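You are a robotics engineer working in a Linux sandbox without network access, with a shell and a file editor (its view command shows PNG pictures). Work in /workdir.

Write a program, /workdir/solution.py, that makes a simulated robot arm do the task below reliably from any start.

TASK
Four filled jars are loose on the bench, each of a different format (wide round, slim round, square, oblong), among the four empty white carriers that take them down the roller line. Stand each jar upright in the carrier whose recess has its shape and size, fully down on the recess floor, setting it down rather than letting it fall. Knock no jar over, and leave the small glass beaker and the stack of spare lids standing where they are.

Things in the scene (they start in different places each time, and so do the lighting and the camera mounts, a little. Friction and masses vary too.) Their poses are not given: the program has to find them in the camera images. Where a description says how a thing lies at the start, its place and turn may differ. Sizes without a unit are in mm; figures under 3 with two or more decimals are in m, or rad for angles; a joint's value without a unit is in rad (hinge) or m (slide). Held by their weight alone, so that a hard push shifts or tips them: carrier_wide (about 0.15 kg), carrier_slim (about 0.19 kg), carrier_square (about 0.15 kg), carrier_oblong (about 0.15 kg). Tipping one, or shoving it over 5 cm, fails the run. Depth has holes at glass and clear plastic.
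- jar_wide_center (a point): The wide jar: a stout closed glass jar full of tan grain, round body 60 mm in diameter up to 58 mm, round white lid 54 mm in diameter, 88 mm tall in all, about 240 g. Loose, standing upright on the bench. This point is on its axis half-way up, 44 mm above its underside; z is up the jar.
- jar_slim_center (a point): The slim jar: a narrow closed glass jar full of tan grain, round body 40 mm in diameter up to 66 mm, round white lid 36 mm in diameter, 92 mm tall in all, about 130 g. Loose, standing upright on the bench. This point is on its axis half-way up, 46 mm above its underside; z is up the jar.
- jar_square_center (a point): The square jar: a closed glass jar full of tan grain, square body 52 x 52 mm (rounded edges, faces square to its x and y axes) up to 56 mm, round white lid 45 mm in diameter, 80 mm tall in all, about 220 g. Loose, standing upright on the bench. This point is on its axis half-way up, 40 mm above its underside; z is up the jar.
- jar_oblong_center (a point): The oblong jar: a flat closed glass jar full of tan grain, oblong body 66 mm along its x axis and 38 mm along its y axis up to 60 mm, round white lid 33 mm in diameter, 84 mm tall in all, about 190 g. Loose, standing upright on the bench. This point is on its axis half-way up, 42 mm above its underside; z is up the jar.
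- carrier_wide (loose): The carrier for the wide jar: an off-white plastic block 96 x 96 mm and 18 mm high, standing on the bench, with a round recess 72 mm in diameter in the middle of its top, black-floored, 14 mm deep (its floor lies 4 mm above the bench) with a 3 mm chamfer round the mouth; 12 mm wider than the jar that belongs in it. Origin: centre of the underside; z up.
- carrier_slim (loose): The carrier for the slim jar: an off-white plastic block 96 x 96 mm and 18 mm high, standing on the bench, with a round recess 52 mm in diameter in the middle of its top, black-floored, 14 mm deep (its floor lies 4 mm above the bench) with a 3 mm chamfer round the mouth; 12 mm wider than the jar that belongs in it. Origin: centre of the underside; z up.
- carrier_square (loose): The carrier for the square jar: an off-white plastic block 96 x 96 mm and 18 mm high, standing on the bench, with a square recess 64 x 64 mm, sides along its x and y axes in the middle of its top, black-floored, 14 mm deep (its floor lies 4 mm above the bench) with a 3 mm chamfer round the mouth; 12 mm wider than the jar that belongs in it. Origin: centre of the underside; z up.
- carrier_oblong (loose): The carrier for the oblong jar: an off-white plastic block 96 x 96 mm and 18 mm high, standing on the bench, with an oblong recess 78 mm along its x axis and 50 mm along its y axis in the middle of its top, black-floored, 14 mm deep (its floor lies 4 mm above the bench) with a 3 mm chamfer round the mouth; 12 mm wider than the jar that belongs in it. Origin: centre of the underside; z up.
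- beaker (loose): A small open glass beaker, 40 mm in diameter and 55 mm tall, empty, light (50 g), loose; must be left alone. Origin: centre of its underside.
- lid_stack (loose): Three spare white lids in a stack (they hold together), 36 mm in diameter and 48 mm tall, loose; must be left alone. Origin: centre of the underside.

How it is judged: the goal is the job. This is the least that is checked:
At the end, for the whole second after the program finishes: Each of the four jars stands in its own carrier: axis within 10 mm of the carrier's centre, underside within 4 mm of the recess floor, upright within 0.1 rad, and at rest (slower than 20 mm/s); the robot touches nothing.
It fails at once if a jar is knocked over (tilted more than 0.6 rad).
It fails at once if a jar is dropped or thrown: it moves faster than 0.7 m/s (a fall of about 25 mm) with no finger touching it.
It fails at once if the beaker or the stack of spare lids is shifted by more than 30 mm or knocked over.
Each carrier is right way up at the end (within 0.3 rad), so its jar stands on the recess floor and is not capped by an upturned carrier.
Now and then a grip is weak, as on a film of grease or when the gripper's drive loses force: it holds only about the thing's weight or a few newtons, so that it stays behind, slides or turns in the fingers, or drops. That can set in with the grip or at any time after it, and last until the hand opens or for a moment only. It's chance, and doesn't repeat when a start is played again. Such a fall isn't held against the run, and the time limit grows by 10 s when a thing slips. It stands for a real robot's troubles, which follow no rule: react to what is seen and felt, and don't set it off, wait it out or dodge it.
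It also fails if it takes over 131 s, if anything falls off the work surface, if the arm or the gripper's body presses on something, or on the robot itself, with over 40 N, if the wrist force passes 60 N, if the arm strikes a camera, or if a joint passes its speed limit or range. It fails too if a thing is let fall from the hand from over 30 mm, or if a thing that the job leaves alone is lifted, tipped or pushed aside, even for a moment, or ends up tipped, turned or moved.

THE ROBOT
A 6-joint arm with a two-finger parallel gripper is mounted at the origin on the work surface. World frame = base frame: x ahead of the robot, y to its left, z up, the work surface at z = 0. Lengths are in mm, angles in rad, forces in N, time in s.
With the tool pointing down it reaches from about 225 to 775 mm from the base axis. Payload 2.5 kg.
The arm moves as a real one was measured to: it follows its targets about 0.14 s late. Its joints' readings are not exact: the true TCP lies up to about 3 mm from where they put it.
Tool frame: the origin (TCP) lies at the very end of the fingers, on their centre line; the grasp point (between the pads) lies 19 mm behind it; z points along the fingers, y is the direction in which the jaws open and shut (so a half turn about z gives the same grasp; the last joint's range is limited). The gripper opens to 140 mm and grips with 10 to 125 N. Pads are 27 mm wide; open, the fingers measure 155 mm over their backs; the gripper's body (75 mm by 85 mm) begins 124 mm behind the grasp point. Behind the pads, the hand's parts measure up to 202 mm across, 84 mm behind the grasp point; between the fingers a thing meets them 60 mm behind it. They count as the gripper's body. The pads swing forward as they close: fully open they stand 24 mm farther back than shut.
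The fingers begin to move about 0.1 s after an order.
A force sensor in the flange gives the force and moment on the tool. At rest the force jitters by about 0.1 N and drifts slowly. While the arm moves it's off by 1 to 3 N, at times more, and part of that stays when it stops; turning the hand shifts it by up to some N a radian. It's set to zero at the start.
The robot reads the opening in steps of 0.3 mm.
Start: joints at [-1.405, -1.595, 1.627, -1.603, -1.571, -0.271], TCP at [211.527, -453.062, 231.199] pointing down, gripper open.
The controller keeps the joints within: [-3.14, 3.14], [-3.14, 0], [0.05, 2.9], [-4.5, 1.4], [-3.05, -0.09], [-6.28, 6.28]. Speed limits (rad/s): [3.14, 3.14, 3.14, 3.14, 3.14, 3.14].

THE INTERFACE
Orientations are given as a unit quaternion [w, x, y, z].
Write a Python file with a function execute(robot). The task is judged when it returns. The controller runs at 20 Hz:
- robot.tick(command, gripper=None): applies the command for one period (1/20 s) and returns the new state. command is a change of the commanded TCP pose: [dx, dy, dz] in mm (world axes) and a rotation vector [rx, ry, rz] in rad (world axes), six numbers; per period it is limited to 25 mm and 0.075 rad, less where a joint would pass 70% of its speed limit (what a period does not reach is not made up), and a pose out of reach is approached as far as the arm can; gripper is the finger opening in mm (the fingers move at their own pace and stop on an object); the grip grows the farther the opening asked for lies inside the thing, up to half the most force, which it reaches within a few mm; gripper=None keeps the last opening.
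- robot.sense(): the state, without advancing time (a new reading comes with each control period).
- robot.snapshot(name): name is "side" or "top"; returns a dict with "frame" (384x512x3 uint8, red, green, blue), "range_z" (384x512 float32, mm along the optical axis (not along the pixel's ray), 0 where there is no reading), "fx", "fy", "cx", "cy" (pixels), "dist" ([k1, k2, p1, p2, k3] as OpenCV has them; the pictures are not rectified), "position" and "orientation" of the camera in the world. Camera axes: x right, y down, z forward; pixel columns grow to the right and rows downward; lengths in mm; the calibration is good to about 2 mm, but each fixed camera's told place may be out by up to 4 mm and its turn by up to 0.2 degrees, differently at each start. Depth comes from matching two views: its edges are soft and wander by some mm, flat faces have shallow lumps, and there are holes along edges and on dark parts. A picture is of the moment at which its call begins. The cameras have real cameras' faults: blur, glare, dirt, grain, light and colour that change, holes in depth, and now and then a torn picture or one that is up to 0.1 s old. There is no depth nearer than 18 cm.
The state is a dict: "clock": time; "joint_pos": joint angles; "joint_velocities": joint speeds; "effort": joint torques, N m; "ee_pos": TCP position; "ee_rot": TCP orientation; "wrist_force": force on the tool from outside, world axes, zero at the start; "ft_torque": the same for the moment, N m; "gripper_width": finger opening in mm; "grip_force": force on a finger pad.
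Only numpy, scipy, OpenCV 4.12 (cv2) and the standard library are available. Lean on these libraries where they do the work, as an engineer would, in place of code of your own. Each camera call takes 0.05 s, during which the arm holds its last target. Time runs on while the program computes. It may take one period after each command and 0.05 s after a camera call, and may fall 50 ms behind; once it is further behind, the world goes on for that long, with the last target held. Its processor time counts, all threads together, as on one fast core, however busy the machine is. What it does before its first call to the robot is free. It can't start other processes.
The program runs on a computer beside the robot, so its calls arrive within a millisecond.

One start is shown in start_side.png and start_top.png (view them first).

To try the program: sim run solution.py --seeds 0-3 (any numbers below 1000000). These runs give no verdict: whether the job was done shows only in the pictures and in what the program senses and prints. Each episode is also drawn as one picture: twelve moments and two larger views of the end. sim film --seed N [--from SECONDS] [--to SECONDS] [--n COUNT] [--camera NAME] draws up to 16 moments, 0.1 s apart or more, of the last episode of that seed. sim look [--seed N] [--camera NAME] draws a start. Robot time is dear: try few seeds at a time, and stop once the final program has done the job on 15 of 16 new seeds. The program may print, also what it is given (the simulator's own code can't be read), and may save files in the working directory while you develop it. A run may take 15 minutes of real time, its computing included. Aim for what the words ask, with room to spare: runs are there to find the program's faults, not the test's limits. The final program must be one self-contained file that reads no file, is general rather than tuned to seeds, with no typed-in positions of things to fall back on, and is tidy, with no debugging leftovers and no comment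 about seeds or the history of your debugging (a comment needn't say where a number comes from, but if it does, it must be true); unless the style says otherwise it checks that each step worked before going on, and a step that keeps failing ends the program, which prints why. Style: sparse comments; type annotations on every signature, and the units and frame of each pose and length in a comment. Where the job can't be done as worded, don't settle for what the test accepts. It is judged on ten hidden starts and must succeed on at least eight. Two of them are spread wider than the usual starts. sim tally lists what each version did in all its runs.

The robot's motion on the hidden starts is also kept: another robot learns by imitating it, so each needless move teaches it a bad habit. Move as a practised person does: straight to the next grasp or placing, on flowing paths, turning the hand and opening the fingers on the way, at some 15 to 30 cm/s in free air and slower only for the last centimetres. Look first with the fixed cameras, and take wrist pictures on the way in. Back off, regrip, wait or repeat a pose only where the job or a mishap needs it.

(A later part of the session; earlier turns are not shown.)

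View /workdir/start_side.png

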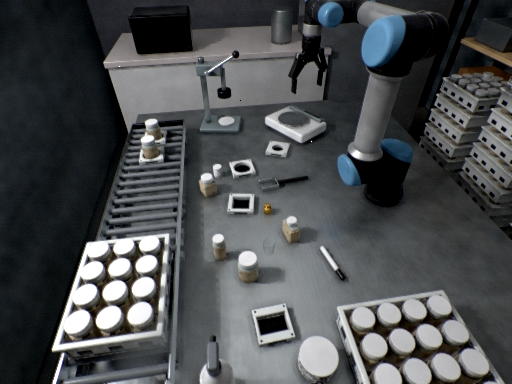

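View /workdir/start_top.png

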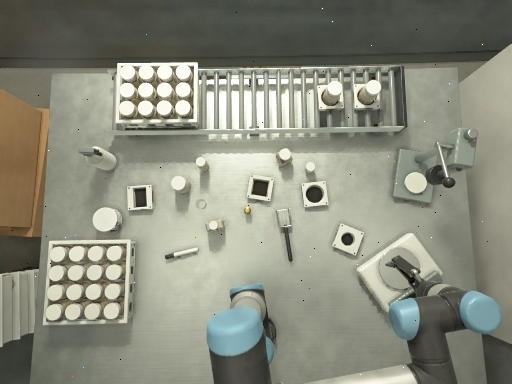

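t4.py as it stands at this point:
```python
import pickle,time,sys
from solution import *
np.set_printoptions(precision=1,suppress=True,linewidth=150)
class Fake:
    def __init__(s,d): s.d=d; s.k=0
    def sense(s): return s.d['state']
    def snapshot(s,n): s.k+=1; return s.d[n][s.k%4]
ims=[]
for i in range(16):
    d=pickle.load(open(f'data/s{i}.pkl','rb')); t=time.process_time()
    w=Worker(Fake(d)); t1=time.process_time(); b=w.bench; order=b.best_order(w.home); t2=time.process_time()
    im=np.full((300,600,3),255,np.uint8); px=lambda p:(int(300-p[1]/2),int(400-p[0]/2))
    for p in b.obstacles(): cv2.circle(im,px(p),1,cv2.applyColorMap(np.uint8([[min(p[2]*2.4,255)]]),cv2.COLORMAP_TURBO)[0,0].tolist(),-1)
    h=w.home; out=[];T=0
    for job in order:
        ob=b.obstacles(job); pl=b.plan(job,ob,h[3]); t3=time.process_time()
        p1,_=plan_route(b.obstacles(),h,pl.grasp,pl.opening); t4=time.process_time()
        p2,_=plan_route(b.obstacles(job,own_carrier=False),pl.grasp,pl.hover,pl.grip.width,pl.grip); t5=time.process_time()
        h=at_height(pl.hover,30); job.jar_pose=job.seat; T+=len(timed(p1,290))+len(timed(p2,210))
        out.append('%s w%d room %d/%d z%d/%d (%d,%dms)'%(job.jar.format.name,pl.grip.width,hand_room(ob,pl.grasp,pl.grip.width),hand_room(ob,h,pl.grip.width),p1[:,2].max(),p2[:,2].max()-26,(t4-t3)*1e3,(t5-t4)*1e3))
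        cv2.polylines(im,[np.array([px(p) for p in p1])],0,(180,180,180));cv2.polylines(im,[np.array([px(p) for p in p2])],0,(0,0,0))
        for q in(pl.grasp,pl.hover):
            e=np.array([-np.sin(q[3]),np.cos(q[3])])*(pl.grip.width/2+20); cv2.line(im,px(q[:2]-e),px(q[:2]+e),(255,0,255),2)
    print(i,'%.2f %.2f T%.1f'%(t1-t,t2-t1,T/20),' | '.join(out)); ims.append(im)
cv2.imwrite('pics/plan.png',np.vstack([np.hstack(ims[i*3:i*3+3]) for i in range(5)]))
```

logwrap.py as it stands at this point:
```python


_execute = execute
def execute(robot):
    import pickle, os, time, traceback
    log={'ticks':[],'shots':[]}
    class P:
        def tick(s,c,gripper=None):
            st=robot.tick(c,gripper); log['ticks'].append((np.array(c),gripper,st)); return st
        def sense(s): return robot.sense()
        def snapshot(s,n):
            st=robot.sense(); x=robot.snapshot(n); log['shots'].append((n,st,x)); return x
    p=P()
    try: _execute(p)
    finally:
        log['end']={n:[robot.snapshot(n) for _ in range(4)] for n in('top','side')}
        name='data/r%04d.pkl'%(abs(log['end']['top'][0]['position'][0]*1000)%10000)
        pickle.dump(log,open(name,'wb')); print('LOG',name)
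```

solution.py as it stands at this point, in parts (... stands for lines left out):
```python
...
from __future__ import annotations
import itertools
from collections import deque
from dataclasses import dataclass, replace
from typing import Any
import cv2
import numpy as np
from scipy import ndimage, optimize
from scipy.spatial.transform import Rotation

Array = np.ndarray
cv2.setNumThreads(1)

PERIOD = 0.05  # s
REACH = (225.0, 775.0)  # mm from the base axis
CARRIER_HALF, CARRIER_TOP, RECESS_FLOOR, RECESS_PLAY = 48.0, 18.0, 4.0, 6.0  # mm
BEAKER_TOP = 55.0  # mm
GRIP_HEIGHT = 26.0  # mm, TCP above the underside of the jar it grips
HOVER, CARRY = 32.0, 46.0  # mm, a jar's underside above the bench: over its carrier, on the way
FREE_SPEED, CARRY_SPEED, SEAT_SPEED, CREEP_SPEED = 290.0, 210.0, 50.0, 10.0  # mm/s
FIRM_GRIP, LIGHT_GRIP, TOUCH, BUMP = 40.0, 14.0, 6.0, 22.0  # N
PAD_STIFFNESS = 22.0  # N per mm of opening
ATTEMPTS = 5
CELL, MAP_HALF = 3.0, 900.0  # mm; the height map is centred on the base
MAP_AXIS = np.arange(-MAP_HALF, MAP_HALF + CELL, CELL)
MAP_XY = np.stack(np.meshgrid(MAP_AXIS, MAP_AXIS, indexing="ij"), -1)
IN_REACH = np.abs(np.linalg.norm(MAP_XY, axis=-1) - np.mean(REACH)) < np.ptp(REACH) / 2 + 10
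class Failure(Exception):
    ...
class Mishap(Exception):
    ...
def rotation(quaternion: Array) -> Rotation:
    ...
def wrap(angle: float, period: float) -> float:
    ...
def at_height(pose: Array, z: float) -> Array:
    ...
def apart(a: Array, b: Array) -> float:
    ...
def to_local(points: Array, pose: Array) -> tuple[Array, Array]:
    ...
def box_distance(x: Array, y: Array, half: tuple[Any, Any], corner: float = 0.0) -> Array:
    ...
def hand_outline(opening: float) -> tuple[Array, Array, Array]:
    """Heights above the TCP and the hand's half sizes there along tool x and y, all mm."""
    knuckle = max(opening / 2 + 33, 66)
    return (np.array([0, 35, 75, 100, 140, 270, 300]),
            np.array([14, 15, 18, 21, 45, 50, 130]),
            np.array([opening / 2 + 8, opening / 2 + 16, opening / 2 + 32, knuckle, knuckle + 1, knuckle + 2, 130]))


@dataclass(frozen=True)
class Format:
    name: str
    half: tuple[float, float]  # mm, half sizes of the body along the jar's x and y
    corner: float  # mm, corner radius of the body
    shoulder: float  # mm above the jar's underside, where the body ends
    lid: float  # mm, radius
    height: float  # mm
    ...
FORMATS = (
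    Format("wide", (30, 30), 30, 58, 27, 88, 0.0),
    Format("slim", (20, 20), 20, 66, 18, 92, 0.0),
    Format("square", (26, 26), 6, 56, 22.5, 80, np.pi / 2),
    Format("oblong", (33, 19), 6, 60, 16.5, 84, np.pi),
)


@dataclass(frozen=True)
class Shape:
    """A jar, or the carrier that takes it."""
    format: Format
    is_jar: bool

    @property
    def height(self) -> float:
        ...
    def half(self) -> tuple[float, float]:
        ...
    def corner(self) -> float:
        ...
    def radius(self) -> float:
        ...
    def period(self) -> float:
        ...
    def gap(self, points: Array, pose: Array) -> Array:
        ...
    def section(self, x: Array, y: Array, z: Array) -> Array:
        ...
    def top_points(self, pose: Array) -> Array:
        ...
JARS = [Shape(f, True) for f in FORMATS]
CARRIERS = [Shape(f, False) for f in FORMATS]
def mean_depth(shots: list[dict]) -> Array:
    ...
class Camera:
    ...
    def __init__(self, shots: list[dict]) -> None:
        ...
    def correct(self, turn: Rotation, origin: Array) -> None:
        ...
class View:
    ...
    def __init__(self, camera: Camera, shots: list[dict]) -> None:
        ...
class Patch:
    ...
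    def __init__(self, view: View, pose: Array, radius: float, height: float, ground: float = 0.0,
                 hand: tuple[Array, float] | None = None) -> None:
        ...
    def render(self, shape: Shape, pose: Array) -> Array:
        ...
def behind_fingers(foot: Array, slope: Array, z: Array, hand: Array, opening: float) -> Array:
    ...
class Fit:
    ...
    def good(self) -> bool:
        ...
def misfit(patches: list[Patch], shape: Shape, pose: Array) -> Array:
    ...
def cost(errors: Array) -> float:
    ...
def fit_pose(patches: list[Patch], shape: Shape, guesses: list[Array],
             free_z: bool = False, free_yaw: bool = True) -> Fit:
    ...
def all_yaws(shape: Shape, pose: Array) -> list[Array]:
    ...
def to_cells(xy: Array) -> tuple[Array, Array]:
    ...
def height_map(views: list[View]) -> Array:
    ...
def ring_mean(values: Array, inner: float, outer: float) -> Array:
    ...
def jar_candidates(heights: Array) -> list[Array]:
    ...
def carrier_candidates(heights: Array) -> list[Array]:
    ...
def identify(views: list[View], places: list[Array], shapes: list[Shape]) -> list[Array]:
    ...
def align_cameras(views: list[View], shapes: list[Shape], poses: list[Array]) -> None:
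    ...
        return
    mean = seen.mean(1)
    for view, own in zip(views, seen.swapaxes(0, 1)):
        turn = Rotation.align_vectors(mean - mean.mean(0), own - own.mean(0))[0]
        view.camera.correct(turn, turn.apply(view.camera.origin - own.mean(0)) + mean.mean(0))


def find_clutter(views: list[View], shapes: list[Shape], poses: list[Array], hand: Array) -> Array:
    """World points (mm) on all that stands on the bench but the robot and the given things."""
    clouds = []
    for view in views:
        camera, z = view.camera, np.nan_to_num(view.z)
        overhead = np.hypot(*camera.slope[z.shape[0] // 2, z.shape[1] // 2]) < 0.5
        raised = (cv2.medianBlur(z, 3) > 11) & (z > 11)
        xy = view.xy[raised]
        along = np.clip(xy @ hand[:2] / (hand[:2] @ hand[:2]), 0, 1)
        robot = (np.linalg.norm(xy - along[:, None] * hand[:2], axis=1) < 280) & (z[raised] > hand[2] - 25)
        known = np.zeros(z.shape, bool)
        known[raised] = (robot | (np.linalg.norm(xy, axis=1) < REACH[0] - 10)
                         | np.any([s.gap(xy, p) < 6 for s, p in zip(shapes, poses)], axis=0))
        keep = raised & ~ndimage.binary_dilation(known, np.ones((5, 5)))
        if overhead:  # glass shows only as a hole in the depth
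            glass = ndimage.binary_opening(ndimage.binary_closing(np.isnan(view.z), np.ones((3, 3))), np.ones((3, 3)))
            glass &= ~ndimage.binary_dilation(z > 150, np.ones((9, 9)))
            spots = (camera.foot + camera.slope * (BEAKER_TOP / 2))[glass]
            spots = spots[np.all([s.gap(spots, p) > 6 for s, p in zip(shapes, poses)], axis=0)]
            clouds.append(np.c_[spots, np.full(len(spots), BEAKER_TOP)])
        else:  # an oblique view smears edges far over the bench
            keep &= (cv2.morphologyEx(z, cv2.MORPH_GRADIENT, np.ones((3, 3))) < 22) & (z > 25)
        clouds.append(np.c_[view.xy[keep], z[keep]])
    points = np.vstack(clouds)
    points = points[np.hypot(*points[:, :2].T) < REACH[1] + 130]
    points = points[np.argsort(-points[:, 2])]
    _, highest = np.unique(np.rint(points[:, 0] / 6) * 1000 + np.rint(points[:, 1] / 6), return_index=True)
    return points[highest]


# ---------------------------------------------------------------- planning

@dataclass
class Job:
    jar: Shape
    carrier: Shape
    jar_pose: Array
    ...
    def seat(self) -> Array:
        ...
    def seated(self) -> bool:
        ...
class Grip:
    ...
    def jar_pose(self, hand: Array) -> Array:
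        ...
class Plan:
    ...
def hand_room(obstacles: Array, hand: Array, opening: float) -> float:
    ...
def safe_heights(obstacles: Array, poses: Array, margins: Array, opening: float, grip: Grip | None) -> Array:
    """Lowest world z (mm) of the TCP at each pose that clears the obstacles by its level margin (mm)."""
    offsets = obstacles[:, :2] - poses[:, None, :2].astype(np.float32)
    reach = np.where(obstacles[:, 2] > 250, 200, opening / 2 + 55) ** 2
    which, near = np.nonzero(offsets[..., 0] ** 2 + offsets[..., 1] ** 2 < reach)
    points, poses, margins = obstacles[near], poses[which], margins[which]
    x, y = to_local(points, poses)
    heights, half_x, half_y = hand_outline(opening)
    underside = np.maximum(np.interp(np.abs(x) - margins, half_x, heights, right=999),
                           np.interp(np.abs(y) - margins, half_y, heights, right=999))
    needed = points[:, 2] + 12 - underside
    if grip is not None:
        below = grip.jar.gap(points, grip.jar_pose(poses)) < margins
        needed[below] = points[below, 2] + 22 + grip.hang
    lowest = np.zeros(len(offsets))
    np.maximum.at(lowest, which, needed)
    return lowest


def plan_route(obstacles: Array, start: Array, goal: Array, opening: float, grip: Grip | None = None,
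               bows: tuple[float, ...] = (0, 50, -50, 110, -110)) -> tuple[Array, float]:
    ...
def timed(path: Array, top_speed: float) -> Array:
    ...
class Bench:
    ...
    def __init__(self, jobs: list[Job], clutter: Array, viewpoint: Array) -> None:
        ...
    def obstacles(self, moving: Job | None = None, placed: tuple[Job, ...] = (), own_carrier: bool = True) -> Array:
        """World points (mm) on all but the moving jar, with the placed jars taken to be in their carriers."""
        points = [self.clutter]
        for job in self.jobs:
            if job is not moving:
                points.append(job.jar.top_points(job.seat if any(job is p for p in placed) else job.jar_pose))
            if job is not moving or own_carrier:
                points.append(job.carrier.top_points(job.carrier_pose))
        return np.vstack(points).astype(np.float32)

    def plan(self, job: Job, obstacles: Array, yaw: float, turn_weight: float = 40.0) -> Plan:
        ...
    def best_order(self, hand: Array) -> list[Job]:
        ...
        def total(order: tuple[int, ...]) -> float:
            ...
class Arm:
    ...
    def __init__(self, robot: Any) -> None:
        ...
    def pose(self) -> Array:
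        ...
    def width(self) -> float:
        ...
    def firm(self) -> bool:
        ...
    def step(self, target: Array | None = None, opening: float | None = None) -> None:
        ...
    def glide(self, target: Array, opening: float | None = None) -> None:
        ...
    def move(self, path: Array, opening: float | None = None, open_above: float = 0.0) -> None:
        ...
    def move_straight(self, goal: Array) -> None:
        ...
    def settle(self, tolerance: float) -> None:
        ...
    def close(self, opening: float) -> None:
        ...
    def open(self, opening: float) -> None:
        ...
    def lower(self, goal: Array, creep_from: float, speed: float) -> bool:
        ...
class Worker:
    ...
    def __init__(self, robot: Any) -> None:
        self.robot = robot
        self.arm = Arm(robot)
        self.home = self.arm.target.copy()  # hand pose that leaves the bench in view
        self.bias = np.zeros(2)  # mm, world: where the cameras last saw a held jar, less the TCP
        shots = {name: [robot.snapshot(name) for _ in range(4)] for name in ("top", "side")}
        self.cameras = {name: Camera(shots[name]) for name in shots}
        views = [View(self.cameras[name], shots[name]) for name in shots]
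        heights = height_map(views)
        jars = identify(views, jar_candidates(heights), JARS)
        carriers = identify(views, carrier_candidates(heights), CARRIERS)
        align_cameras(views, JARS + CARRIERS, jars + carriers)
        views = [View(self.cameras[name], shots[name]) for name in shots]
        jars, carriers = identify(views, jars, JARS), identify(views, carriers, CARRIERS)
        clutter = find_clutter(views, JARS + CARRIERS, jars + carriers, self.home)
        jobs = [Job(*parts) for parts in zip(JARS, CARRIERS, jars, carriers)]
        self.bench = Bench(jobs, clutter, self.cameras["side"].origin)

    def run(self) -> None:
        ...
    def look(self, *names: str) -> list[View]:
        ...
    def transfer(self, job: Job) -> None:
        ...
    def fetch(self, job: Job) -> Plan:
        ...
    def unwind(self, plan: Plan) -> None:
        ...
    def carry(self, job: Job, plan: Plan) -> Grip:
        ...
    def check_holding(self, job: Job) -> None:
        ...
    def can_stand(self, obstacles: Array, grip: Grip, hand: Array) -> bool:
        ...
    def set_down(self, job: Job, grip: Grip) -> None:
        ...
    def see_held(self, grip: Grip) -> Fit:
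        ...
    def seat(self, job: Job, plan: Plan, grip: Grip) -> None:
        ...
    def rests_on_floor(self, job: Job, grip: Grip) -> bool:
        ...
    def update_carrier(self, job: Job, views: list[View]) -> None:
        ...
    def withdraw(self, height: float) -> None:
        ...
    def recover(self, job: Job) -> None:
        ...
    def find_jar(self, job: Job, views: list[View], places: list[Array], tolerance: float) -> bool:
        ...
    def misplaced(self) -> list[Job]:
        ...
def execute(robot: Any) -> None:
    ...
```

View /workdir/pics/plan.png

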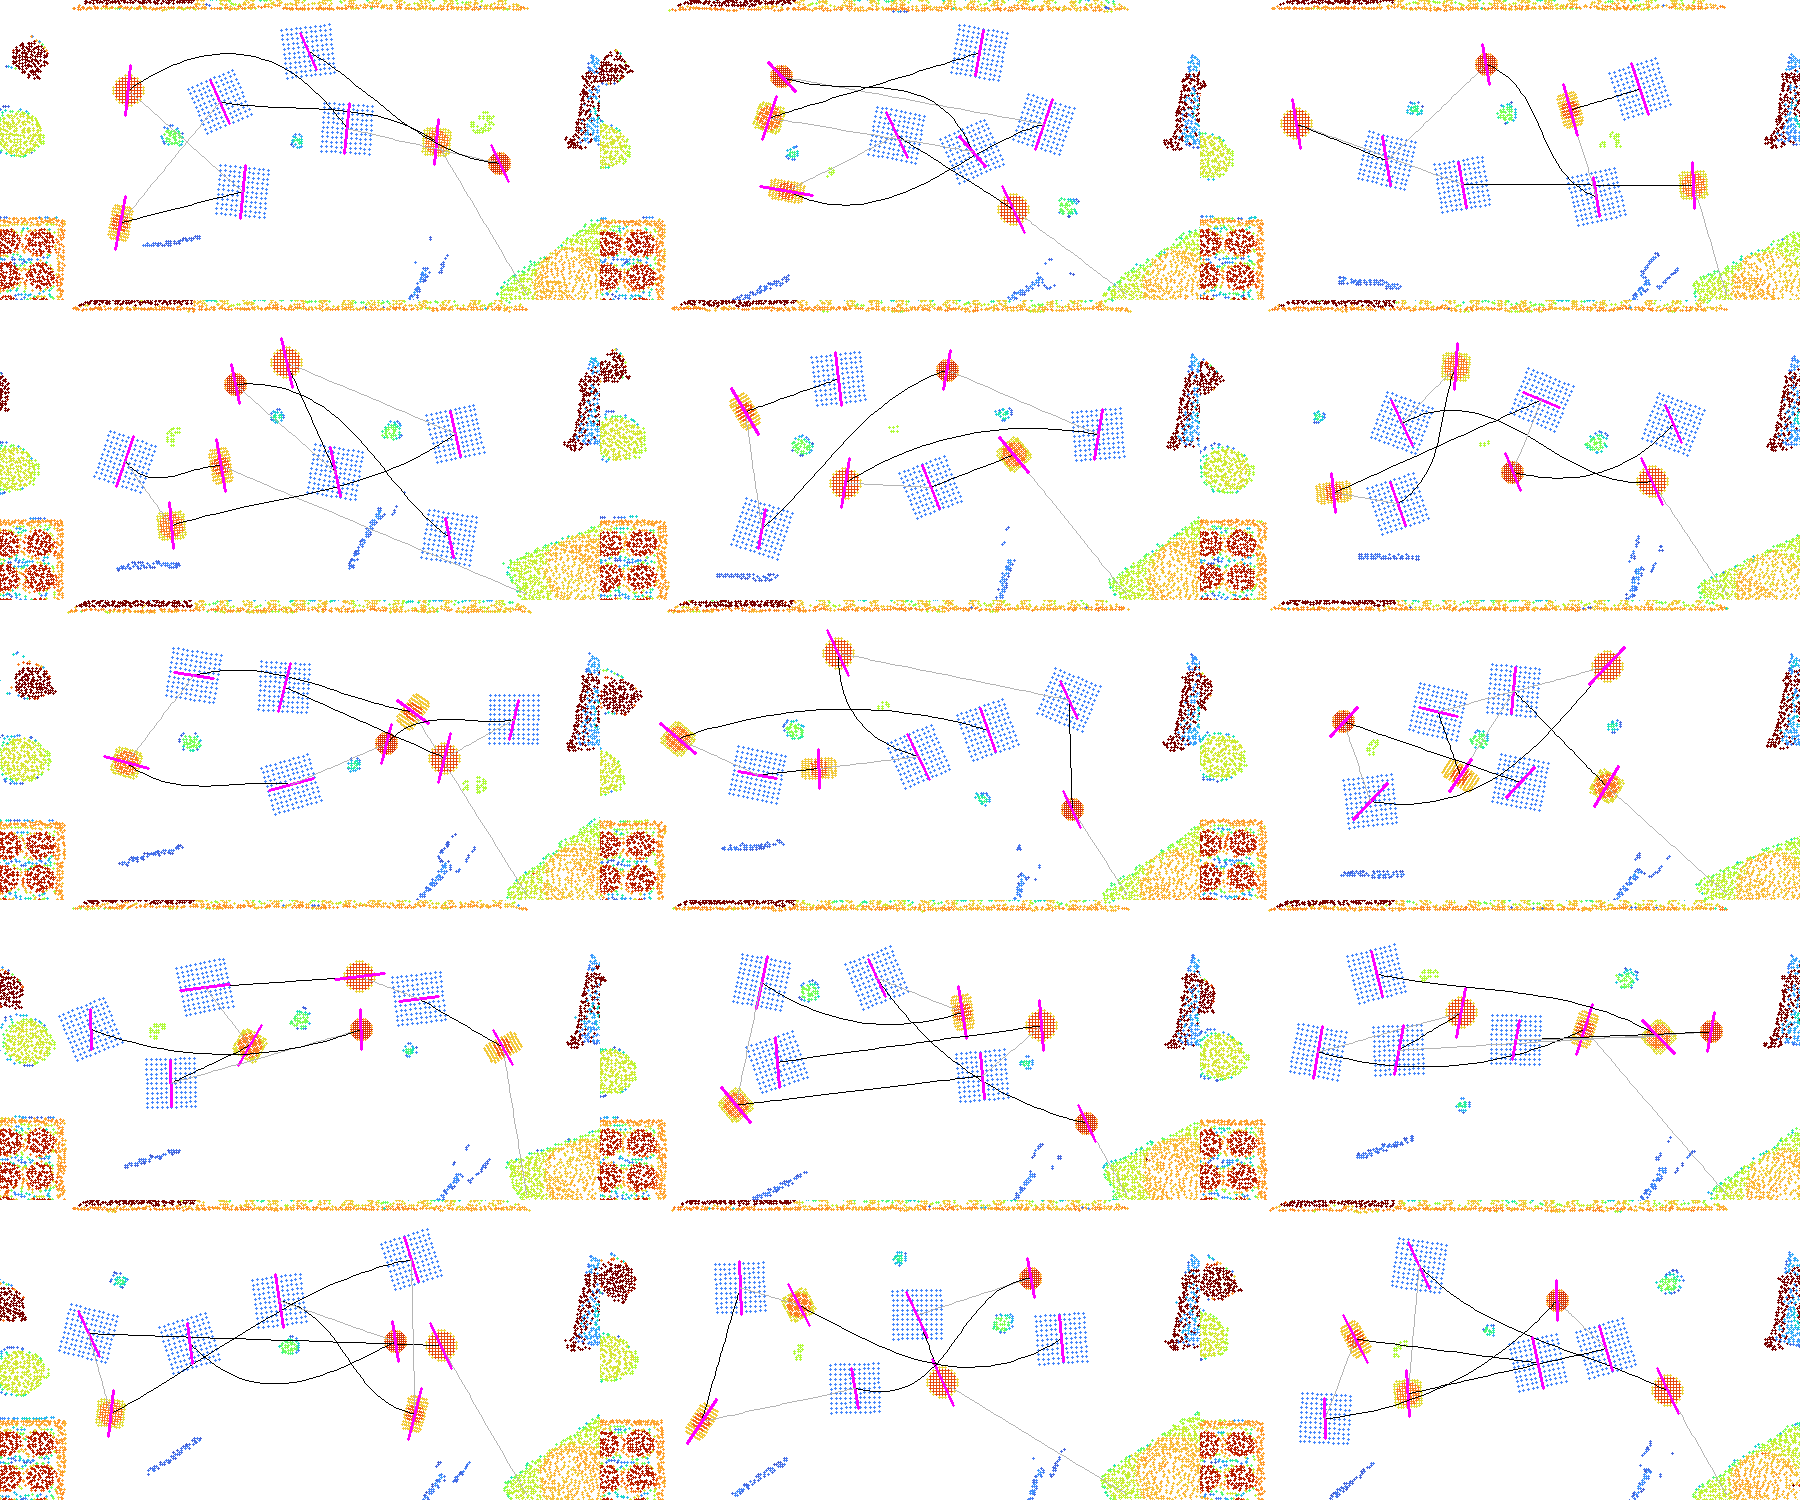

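```bash
cd /workdir; cat > t5.py <<'E'
exec(open('t4.py').read().split('ims=[]')[0])
ims=[]
for i in range(16):
    d=pickle.load(open(f'data/s{i}.pkl','rb'))
    if i in(0,6,9,11):
        w=Worker(Fake(d)); c=w.bench.clutter; print(i,c[(c[:,2]>150)&(c[:,1]<0)&(c[:,1]>-570)][:6], w.bench.clutter[:,2].max())
    a=np.mean([s['range_z']==0 for s in d['top']],0)[135:265,110:380]; b=np.mean([s['range_z']==0 for s in d['side']],0)[135:330,170:350]
    ims.append(np.hstack([a,np.ones((130,1)),cv2.resize(b,(120,130)),np.ones((130,3))]))
cv2.imwrite('pics/holes.png',cv2.resize((np.vstack([np.hstack(ims[i*3:i*3+3]) for i in range(5)])*255).astype(np.uint8),None,fx=1.6,fy=1.6,interpolation=0))
E
python3 t5.py
```

View /workdir/pics/holes.png

```text
0 [[-751.1 -495.2  154.5]
 [-750.3 -489.   157.4]
 [-752.3 -488.   152.5]
 [-745.7 -487.   153.3]
 [-735.1 -518.7  155. ]
 [-739.8 -509.2  153.8]] 404.4685974121094
6 [[-757.  -491.5  151.7]
 [-751.4 -503.4  157.2]
 [-748.3 -497.3  154.8]
 [-748.8 -489.1  153.2]
 [-744.4 -507.9  155.4]
 [-742.5 -497.3  155. ]] 404.3982238769531
9 [[-742.9 -515.1  154.1]
 [-745.4 -508.7  151.5]
 [-737.  -497.3  151.9]
 [-734.1 -526.9  154.3]
 [-730.3 -514.1  155. ]
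 [-734.5 -512.5  155.6]] 405.1292419433594
11 [[-756.2 -496.5  155.5]
 [-748.4 -307.5  227.5]
 [-743.5 -507.6  151.5]
 [-745.1 -503.3  153.4]
 [-743.9 -487.5  155.3]
 [-744.2 -299.5  231.6]] 403.8251647949219
```

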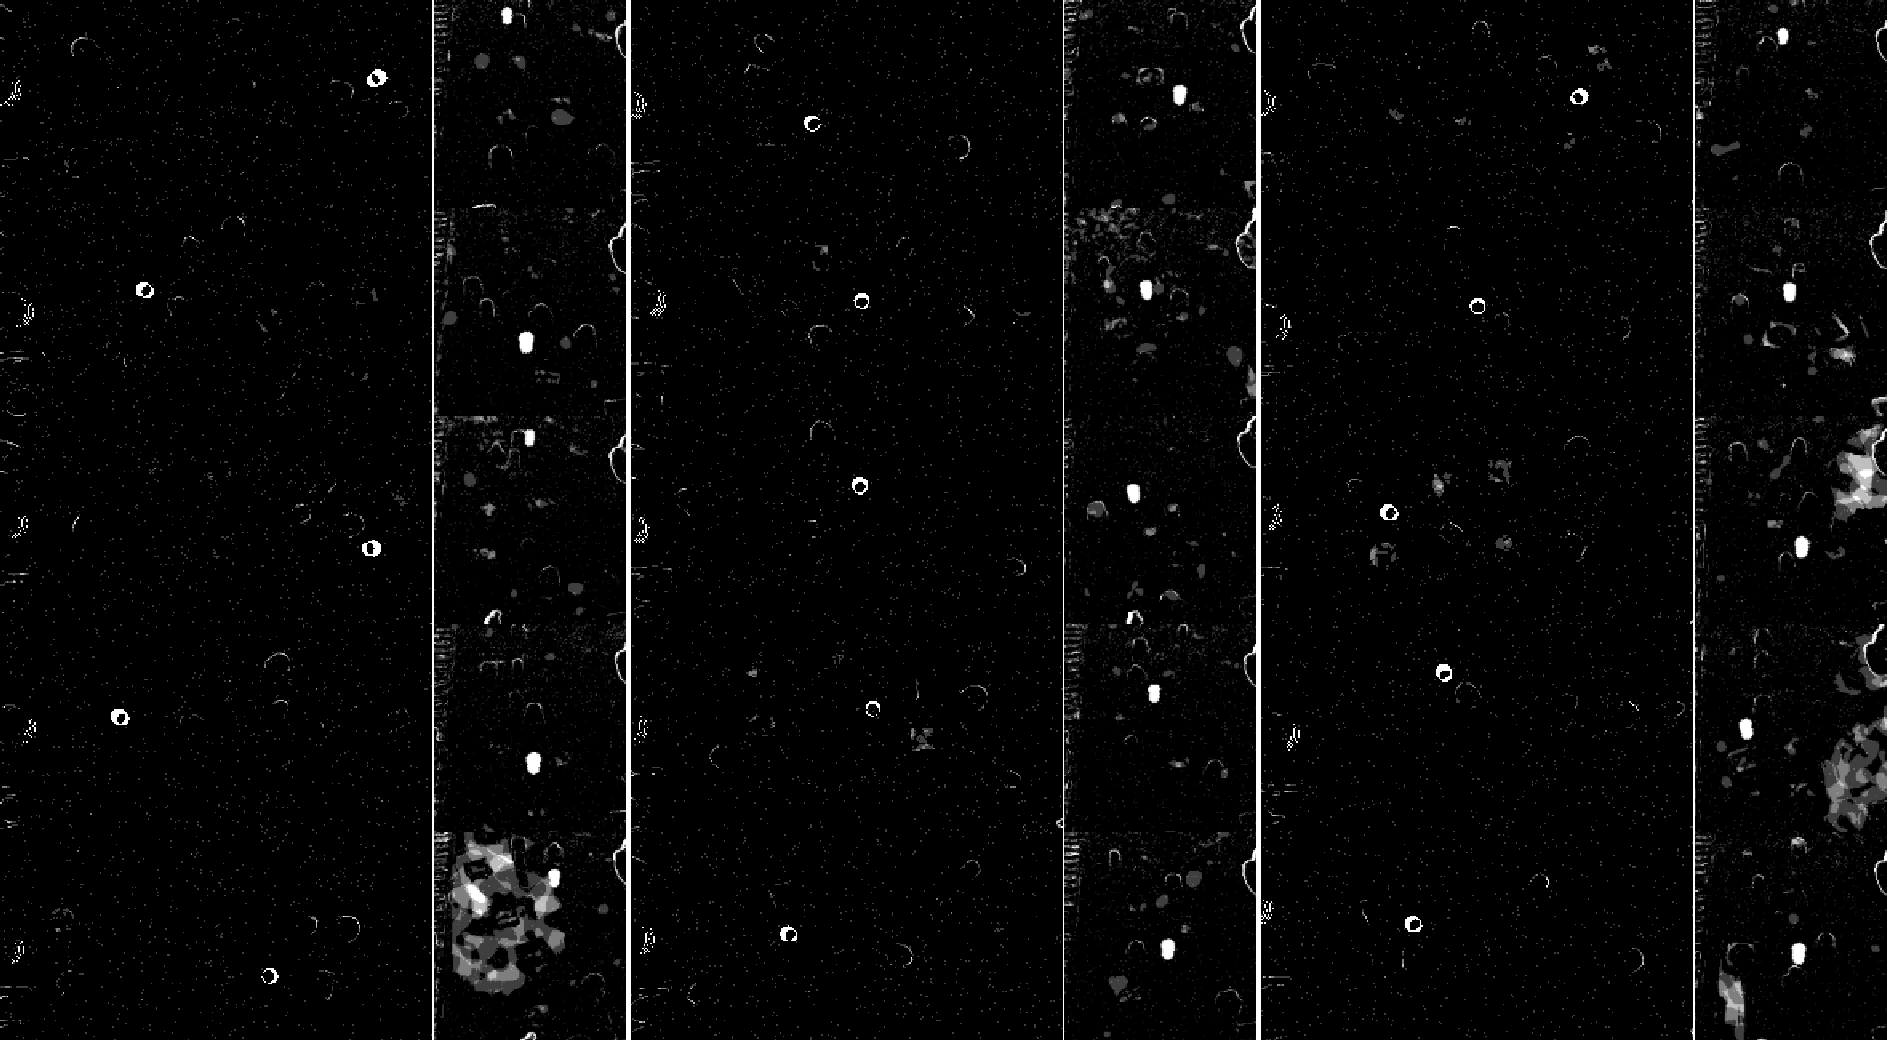

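```bash
cd /workdir; python3 - <<'E'
s=open('solution.py').read()
def rep(a,b):
    global s
    assert s.count(a)==1,(a,s.count(a)); s=s.replace(a,b)
rep('''    return (np.array([0, 35, 75, 100, 140, 270, 300]),
            np.array([14, 15, 18, 21, 45, 50, 130]),
            np.array([opening / 2 + 8, opening / 2 + 16, opening / 2 + 32, knuckle, knuckle + 1, knuckle + 2, 130]))''',
'''    return (np.array([0, 35, 75, 100, 140, 270]),
            np.array([14, 15, 18, 21, 45, 62]),
            np.array([opening / 2 + 8, opening / 2 + 16, opening / 2 + 32, knuckle, knuckle + 1, knuckle + 2]))''')
rep('''    reach = np.where(obstacles[:, 2] > 250, 200, opening / 2 + 55) ** 2
''','''    reach = np.where(obstacles[:, 2] > 150, opening / 2 + 90, opening / 2 + 60) ** 2
''')
rep('BEAKER_TOP = 55.0  # mm','BEAKER_RADIUS, BEAKER_TOP = 20.0, 55.0  # mm')
a=s.index('def find_clutter'); b=s.index('# ---------------------------------------------------------------- planning')
s=s[:a]+'''def find_beaker(top: View, side: View) -> Array:
    """World points (mm) on the beaker's rim. Its glass is a ring of depth holes from above, a blot from the side."""
    def hole_share(view: View, inner: float, outer: float) -> Array:
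        cells = to_cells(view.camera.foot + view.camera.slope * (BEAKER_TOP / 2))
        holes = np.isnan(view.z) & (cv2.dilate(np.nan_to_num(view.z), np.ones((7, 7))) < 130)
        counts = np.zeros((2, *IN_REACH.shape), np.float32)
        counts[0][cells], counts[1][cells] = holes, 1
        return ring_mean(counts[0], inner, outer) / np.maximum(ring_mean(counts[1], inner, outer), 0.05)

    score = hole_share(top, 14, 23) - hole_share(top, 30, 40) + 0.3 * hole_share(side, 0, 18)
    score[~IN_REACH] = 0
    if score.max() < 0.25:
        raise Failure("the beaker cannot be seen")
    centre = MAP_XY[np.unravel_index(score.argmax(), score.shape)]
    angles = np.linspace(0, 2 * np.pi, 20, endpoint=False)
    rim = centre + (BEAKER_RADIUS + 3) * np.c_[np.cos(angles), np.sin(angles)]
    return np.c_[rim, np.full(len(rim), BEAKER_TOP)]


def find_clutter(top: View, side: View, shapes: list[Shape], poses: list[Array], hand: Array) -> Array:
    """World points (mm) on all that stands on the bench but the robot and the given things."""
    clouds = [find_beaker(top, side)]
    for view in (top, side):
        z = np.nan_to_num(view.z)
        raised = (cv2.medianBlur(z, 3) > 11) & (z > 11)
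        xy = view.xy[raised]
        along = np.clip(xy @ hand[:2] / (hand[:2] @ hand[:2]), 0, 1)
        robot = (np.linalg.norm(xy - along[:, None] * hand[:2], axis=1) < 280) & (z[raised] > hand[2] - 25)
        known = np.zeros(z.shape, bool)
        known[raised] = (robot | (np.linalg.norm(xy, axis=1) < REACH[0] - 10)
                         | np.any([s.gap(xy, p) < 6 for s, p in zip(shapes, poses)], axis=0))
        keep = raised & ~ndimage.binary_dilation(known, np.ones((5, 5)))
        if view is side:  # the oblique view smears edges far over the bench
            keep &= (cv2.morphologyEx(z, cv2.MORPH_GRADIENT, np.ones((3, 3))) < 22) & (z > 25)
        clouds.append(np.c_[view.xy[keep], z[keep]])
    points = np.vstack(clouds)
    points = points[np.hypot(*points[:, :2].T) < REACH[1] + 130]
    points = points[np.argsort(-points[:, 2])]
    _, highest = np.unique(np.rint(points[:, 0] / 6) * 1000 + np.rint(points[:, 1] / 6), return_index=True)
    return points[highest]


'''+s[b:]
rep('find_clutter(views, JARS','find_clutter(*views, JARS')
rep('@dataclass\nclass Job','@dataclass(eq=False)\nclass Job')
rep('any(job is p for p in placed)','job in placed')
open('solution.py','w').write(s)
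E
sed 's/    if score.max() < 0.25:/    s2=score.copy(); s2[np.linalg.norm(MAP_XY-MAP_XY.reshape(-1,2)[score.argmax()],axis=-1)<55]=0; print("beaker %.2f %.2f"%(score.max(),s2.max()),end=" ")\n&/' solution.py > sol_dbg.py; sed 's/from solution/from sol_dbg/' t4.py > t4d.py; OMP_NUM_THREADS=1 python3 t4d.py | cut -c1-230
cat > logwrap.py <<'E'


_execute = execute
def execute(robot):
    import pickle
    np.set_printoptions(precision=1,suppress=True,linewidth=150)
    log={'ticks':[],'shots':[]}; W=[]
    class P:
        def tick(s,c,gripper=None):
            st=robot.tick(c,gripper); log['ticks'].append((np.array(c),gripper,st)); return st
        def sense(s): return robot.sense()
        def snapshot(s,n):
            st=robot.sense(); x=robot.snapshot(n); log['shots'].append((n,st,x)); return x
    sh=Worker.see_held
    def see(self,grip):
        f=sh(self,grip); print('  t%.1f held'%self.arm.state['clock'],grip.jar.format.name,(f.pose-grip.jar_pose(self.arm.pose))[:3],'%.2f'%f.cost,f.support,'lag',(self.arm.pose-self.arm.target)[:3]); return f
    Worker.see_held=see
    lo=Arm.lower
    def lower(self,*a):
        r=lo(self,*a); print('  t%.1f lower'%self.state['clock'],r,'z %.1f'%self.pose[2],'F %.0f g %.0f'%(self.forces[-1][2],self.state['grip_force'])); return r
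    Arm.lower=lower
    ru=Worker.run
    def run(self): W.append((self,[j.carrier_pose.copy() for j in self.bench.jobs])); ru(self)
    Worker.run=run
    try: _execute(P())
    finally:
        T=log['ticks']; dips=[]
        for (c0,g0,a),(c,g,b) in zip(T,T[1:]):
            if a['grip_force']>40 and b['grip_force']<=40 and g is None: dips.append(round(b['clock'],2))
        log['end']={n:[robot.snapshot(n) for _ in range(2)] for n in('top','side')}
        name='data/r%04d.pkl'%(abs(log['end']['top'][0]['position'][0]*1000)%10000)
        if W:
            w,c0=W[0]; vs=[View(w.cameras[n],log['end'][n]) for n in w.cameras]; o=[]
            for j,c in zip(w.bench.jobs,c0):
                f=fit_pose([Patch(v,j.seat,j.jar.radius+4,j.jar.height,24,(w.arm.pose,w.arm.width)) for v in vs],j.jar,[j.seat],free_z=True)
                o.append('%s %.2f'%((f.pose-c)[:3],f.cost))
            print('END',*o)
        pickle.dump(log,open(name,'wb')); print('LOG',name,'dips',dips)
E
cat > go.sh <<'E'
cat solution.py ${2:-/dev/null} logwrap.py > dev.py; sim run dev.py --seeds $1 | grep -v -E "drawn|printed:" | sed 's/peaks (.*limit)://'
E
rm data/r*; sh go.sh 0-3
```

```text
beaker 1.14 0.30 0 0.94 0.40 T18.8 square w52 room 50/82 z231/46 (13,5ms) | oblong w66 room 87/99 z129/46 (29,2ms) | wide w60 room 75/73 z134/46 (25,25ms) | slim w40 room 27/40 z139/46 (23,9ms)
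beaker 0.87 0.30 1 0.94 0.34 T20.1 wide w60 room 68/99 z231/46 (10,2ms) | oblong w66 room 32/99 z136/46 (19,17ms) | slim w40 room 26/81 z135/46 (34,11ms) | square w52 room 42/37 z138/46 (25,3ms)
beaker 1.06 0.27 2 0.96 0.31 T15.8 square w52 room 86/99 z231/46 (9,2ms) | wide w60 room 99/65 z134/46 (23,2ms) | slim w40 room 56/52 z139/56 (25,9ms) | oblong w66 room 35/57 z135/46 (19,2ms)
beaker 1.05 0.28 3 0.94 0.36 T19.1 oblong w66 room 42/51 z231/46 (29,4ms) | square w52 room 79/92 z128/46 (16,4ms) | wide w60 room 50/93 z135/46 (32,2ms) | slim w40 room 63/90 z139/46 (23,14ms)
beaker 0.91 0.30 4 1.11 0.37 T17.2 square w52 room 34/57 z231/46 (13,2ms) | slim w40 room 72/99 z134/73 (25,25ms) | oblong w66 room 65/81 z136/46 (22,2ms) | wide w60 room 56/73 z134/82 (29,20ms)
beaker 0.89 0.28 5 1.14 0.40 T17.9 wide w60 room 73/97 z231/74 (11,21ms) | square w52 room 62/67 z135/46 (20,5ms) | oblong w38 room 79/91 z128/81 (18,23ms) | slim w40 room 31/99 z133/46 (18,6ms)
beaker 1.13 0.69 6 0.96 0.39 T16.9 oblong w38 room 34/97 z231/46 (15,6ms) | square w52 room 80/82 z128/46 (26,3ms) | slim w40 room 33/39 z134/46 (17,7ms) | wide w60 room 40/98 z138/46 (20,2ms)
beaker 1.00 0.28 7 1.08 0.37 T17.2 slim w40 room 99/99 z231/46 (8,2ms) | wide w60 room 32/40 z139/82 (36,14ms) | oblong w38 room 37/76 z136/46 (17,2ms) | square w52 room 43/91 z128/84 (18,27ms)
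beaker 1.04 0.30 8 1.00 0.37 T17.4 square w52 room 73/63 z231/46 (10,2ms) | oblong w38 room 34/51 z128/46 (26,2ms) | wide w60 room 63/38 z134/46 (34,20ms) | slim w40 room 50/87 z138/84 (19,16ms)
beaker 1.12 0.28 9 0.96 0.31 T16.6 oblong w38 room 56/50 z231/46 (11,2ms) | wide w60 room 43/64 z133/46 (21,2ms) | square w52 room 52/34 z135/46 (17,2ms) | slim w40 room 70/64 z135/87 (22,23ms)
beaker 0.76 0.25 10 0.89 0.44 T19.4 slim w40 room 59/91 z231/87 (3,28ms) | wide w60 room 31/55 z139/54 (30,17ms) | square w52 room 72/52 z134/46 (17,5ms) | oblong w66 room 50/66 z128/91 (16,30ms)
beaker 1.10 0.30 11 1.10 0.41 T20.6 square w52 room 44/64 z231/84 (13,29ms) | oblong w66 room 63/99 z129/46 (34,9ms) | slim w40 room 47/70 z135/46 (30,2ms) | wide w60 room 33/80 z138/46 (18,2ms)
beaker 0.78 0.30 12 0.93 0.46 T21.4 wide w60 room 41/55 z231/125 (13,25ms) | square w52 room 69/49 z135/46 (26,7ms) | slim w40 room 72/99 z133/46 (22,6ms) | oblong w66 room 92/35 z138/46 (17,4ms)
beaker 0.92 0.30 13 0.92 0.35 T17.4 wide w60 room 99/67 z231/46 (13,2ms) | slim w40 room 52/64 z139/46 (22,13ms) | oblong w66 room 31/67 z137/46 (28,2ms) | square w52 room 31/82 z128/64 (20,24ms)
beaker 0.98 0.25 14 1.01 0.41 T18.9 wide w60 room 99/56 z231/72 (11,27ms) | square w52 room 44/83 z137/46 (26,2ms) | slim w40 room 86/80 z133/46 (16,10ms) | oblong w38 room 43/73 z135/86 (20,13ms)
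beaker 0.82 0.30 15 0.95 0.37 T18.9 square w52 room 70/65 z231/46 (8,5ms) | wide w60 room 67/43 z133/46 (16,3ms) | slim w40 room 41/62 z138/46 (17,4ms) | oblong w38 room 99/68 z138/46 (25,11ms)
seed 0: ran (31.92 s, 1.52 s of it while the program computed)
   {'wrist_N': 16.09, 'joint_speed': 0.39}
      t7.1 held square [ 2.1 -0.5  1.6] 0.21 316 lag [-0.1 -0.5  0.3]
      t8.8 lower False z 23.4 F 1 g 1
    square jar: it was not felt to land
      t13.6 held oblong [3.5 1.  1. ] 0.15 374 lag [-0.4  0.6  0.4]
      t14.0 lower True z 44.5 F 3 g 2
    oblong jar: it landed on the rim
      t14.9 held oblong [  4.4   0.  -16.1] 0.19 354 lag [-0.2  0.  -0.2]
      t15.7 lower True z 45.1 F 13 g 16
      t21.5 held wide [5.1 0.8 0.6] 0.20 337 lag [0.4 0.4 0.4]
      t22.6 lower True z 29.4 F 18 g 12
      t28.2 held slim [ 4.8 -0.5  1.1] 0.18 211 lag [-0.2 -0.5  0.4]
      t29.2 lower True z 30.3 F 6 g 3
    All four jars stand in their carriers.
    END [-1.6 -1.   2.6] 0.17 [-0.9  1.9  5.3] 0.12 [1.8 0.5 3.8] 0.12 [-0.2  0.9  2.7] 0.13
    LOG data/r0767.pkl dips []
seed 1: ran (36.09 s, 1.49 s of it while the program computed)
   {'wrist_N': 15.22, 'joint_speed': 0.5}
      t6.0 held wide [-1.1 -0.1  0.6] 0.18 299 lag [-0.6 -0.4  0.3]
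      t7.0 lower True z 30.7 F 14 g 13
      t10.7 lower True z 26.5 F 7 g 9
    oblong jar: it slipped and was set down
      t16.8 held oblong [ 1.3  0.7 -0.9] 0.17 242 lag [-0.6  0.6  0.2]
      t18.7 lower False z 23.5 F 3 g 1
    oblong jar: it was not felt to land
      t25.1 held slim [ 1.  -2.2 -3.2] 0.17 42 lag [0.3 0.4 0.5]
      t26.5 lower True z 29.1 F 10 g 6
      t32.5 held square [0.1 0.5 0. ] 0.13 240 lag [-0.5  0.6  0.1]
      t33.4 lower True z 30.8 F 9 g 14
    All four jars stand in their carriers.
    END [1.9 0.7 5.1] 0.16 [-0.2  1.3  3.7] 0.18 [-0.2 -1.   1.7] 0.12 [-0.5  1.4  4.9] 0.17
    LOG data/r5734.pkl dips [9.99]
seed 2: ran (29.4 s, 1.4 s of it while the program computed)
   {'wrist_N': 17.24, 'joint_speed': 0.35}
      t6.6 held square [ 1.6 -0.1  0.6] 0.18 273 lag [-0.3 -0.5  0.4]
      t8.3 lower False z 23.4 F 2 g 1
    square jar: it was not felt to land
      t13.0 held wide [1.5 1.6 2. ] 0.28 412 lag [0.1 0.5 0.4]
      t14.1 lower True z 29.4 F 18 g 10
      t19.2 held slim [-0.6  1.1  0.8] 0.25 138 lag [0.  0.5 0.6]
      t20.9 lower False z 23.5 F 2 g 1
    slim jar: it was not felt to land
      t24.8 held oblong [ 2.3 -0.9 -0.9] 0.21 215 lag [-0.4  0.6  0.2]
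      t26.6 lower False z 23.4 F 1 g 1
    oblong jar: it was not felt to land
    All four jars stand in their carriers.
    END [ 1.3 -1.3  4. ] 0.13 [ 5.4 -2.1  2.5] 0.15 [2.4 1.7 3.5] 0.14 [2.9 1.6 4.3] 0.13
    LOG data/r5410.pkl dips []
seed 3: ran (30.94 s, 1.54 s of it while the program computed)
   {'wrist_N': 15.33, 'joint_speed': 0.37}
      t6.8 held oblong [ 0.4 -1.   0.3] 0.14 512 lag [-0.3 -0.6  0.3]
      t8.5 lower False z 23.3 F 0 g 1
    oblong jar: it was not felt to land
      t14.4 held square [-1.9 -0.5 -1.8] 0.19 204 lag [-0.6  0.7  0.2]
      t15.2 lower True z 33.2 F 3 g 2
      t19.9 held wide [-0.1  0.8  0.8] 0.27 283 lag [0.3 0.3 0.4]
      t21.0 lower True z 29.1 F 8 g 4
      t26.9 held slim [-3.5  0.7  1.6] 0.25 120 lag [0.2 0.6 0.4]
      t28.1 lower True z 28.9 F 9 g 5
    All four jars stand in their carriers.
    END [ 1.4 -0.6  3.2] 0.17 [ 3.3 -2.1  2.5] 0.16 [2.9 0.9 2.4] 0.18 [-0.2  2.6  3.4] 0.16
    LOG data/r8673.pkl dips []
4 run
```

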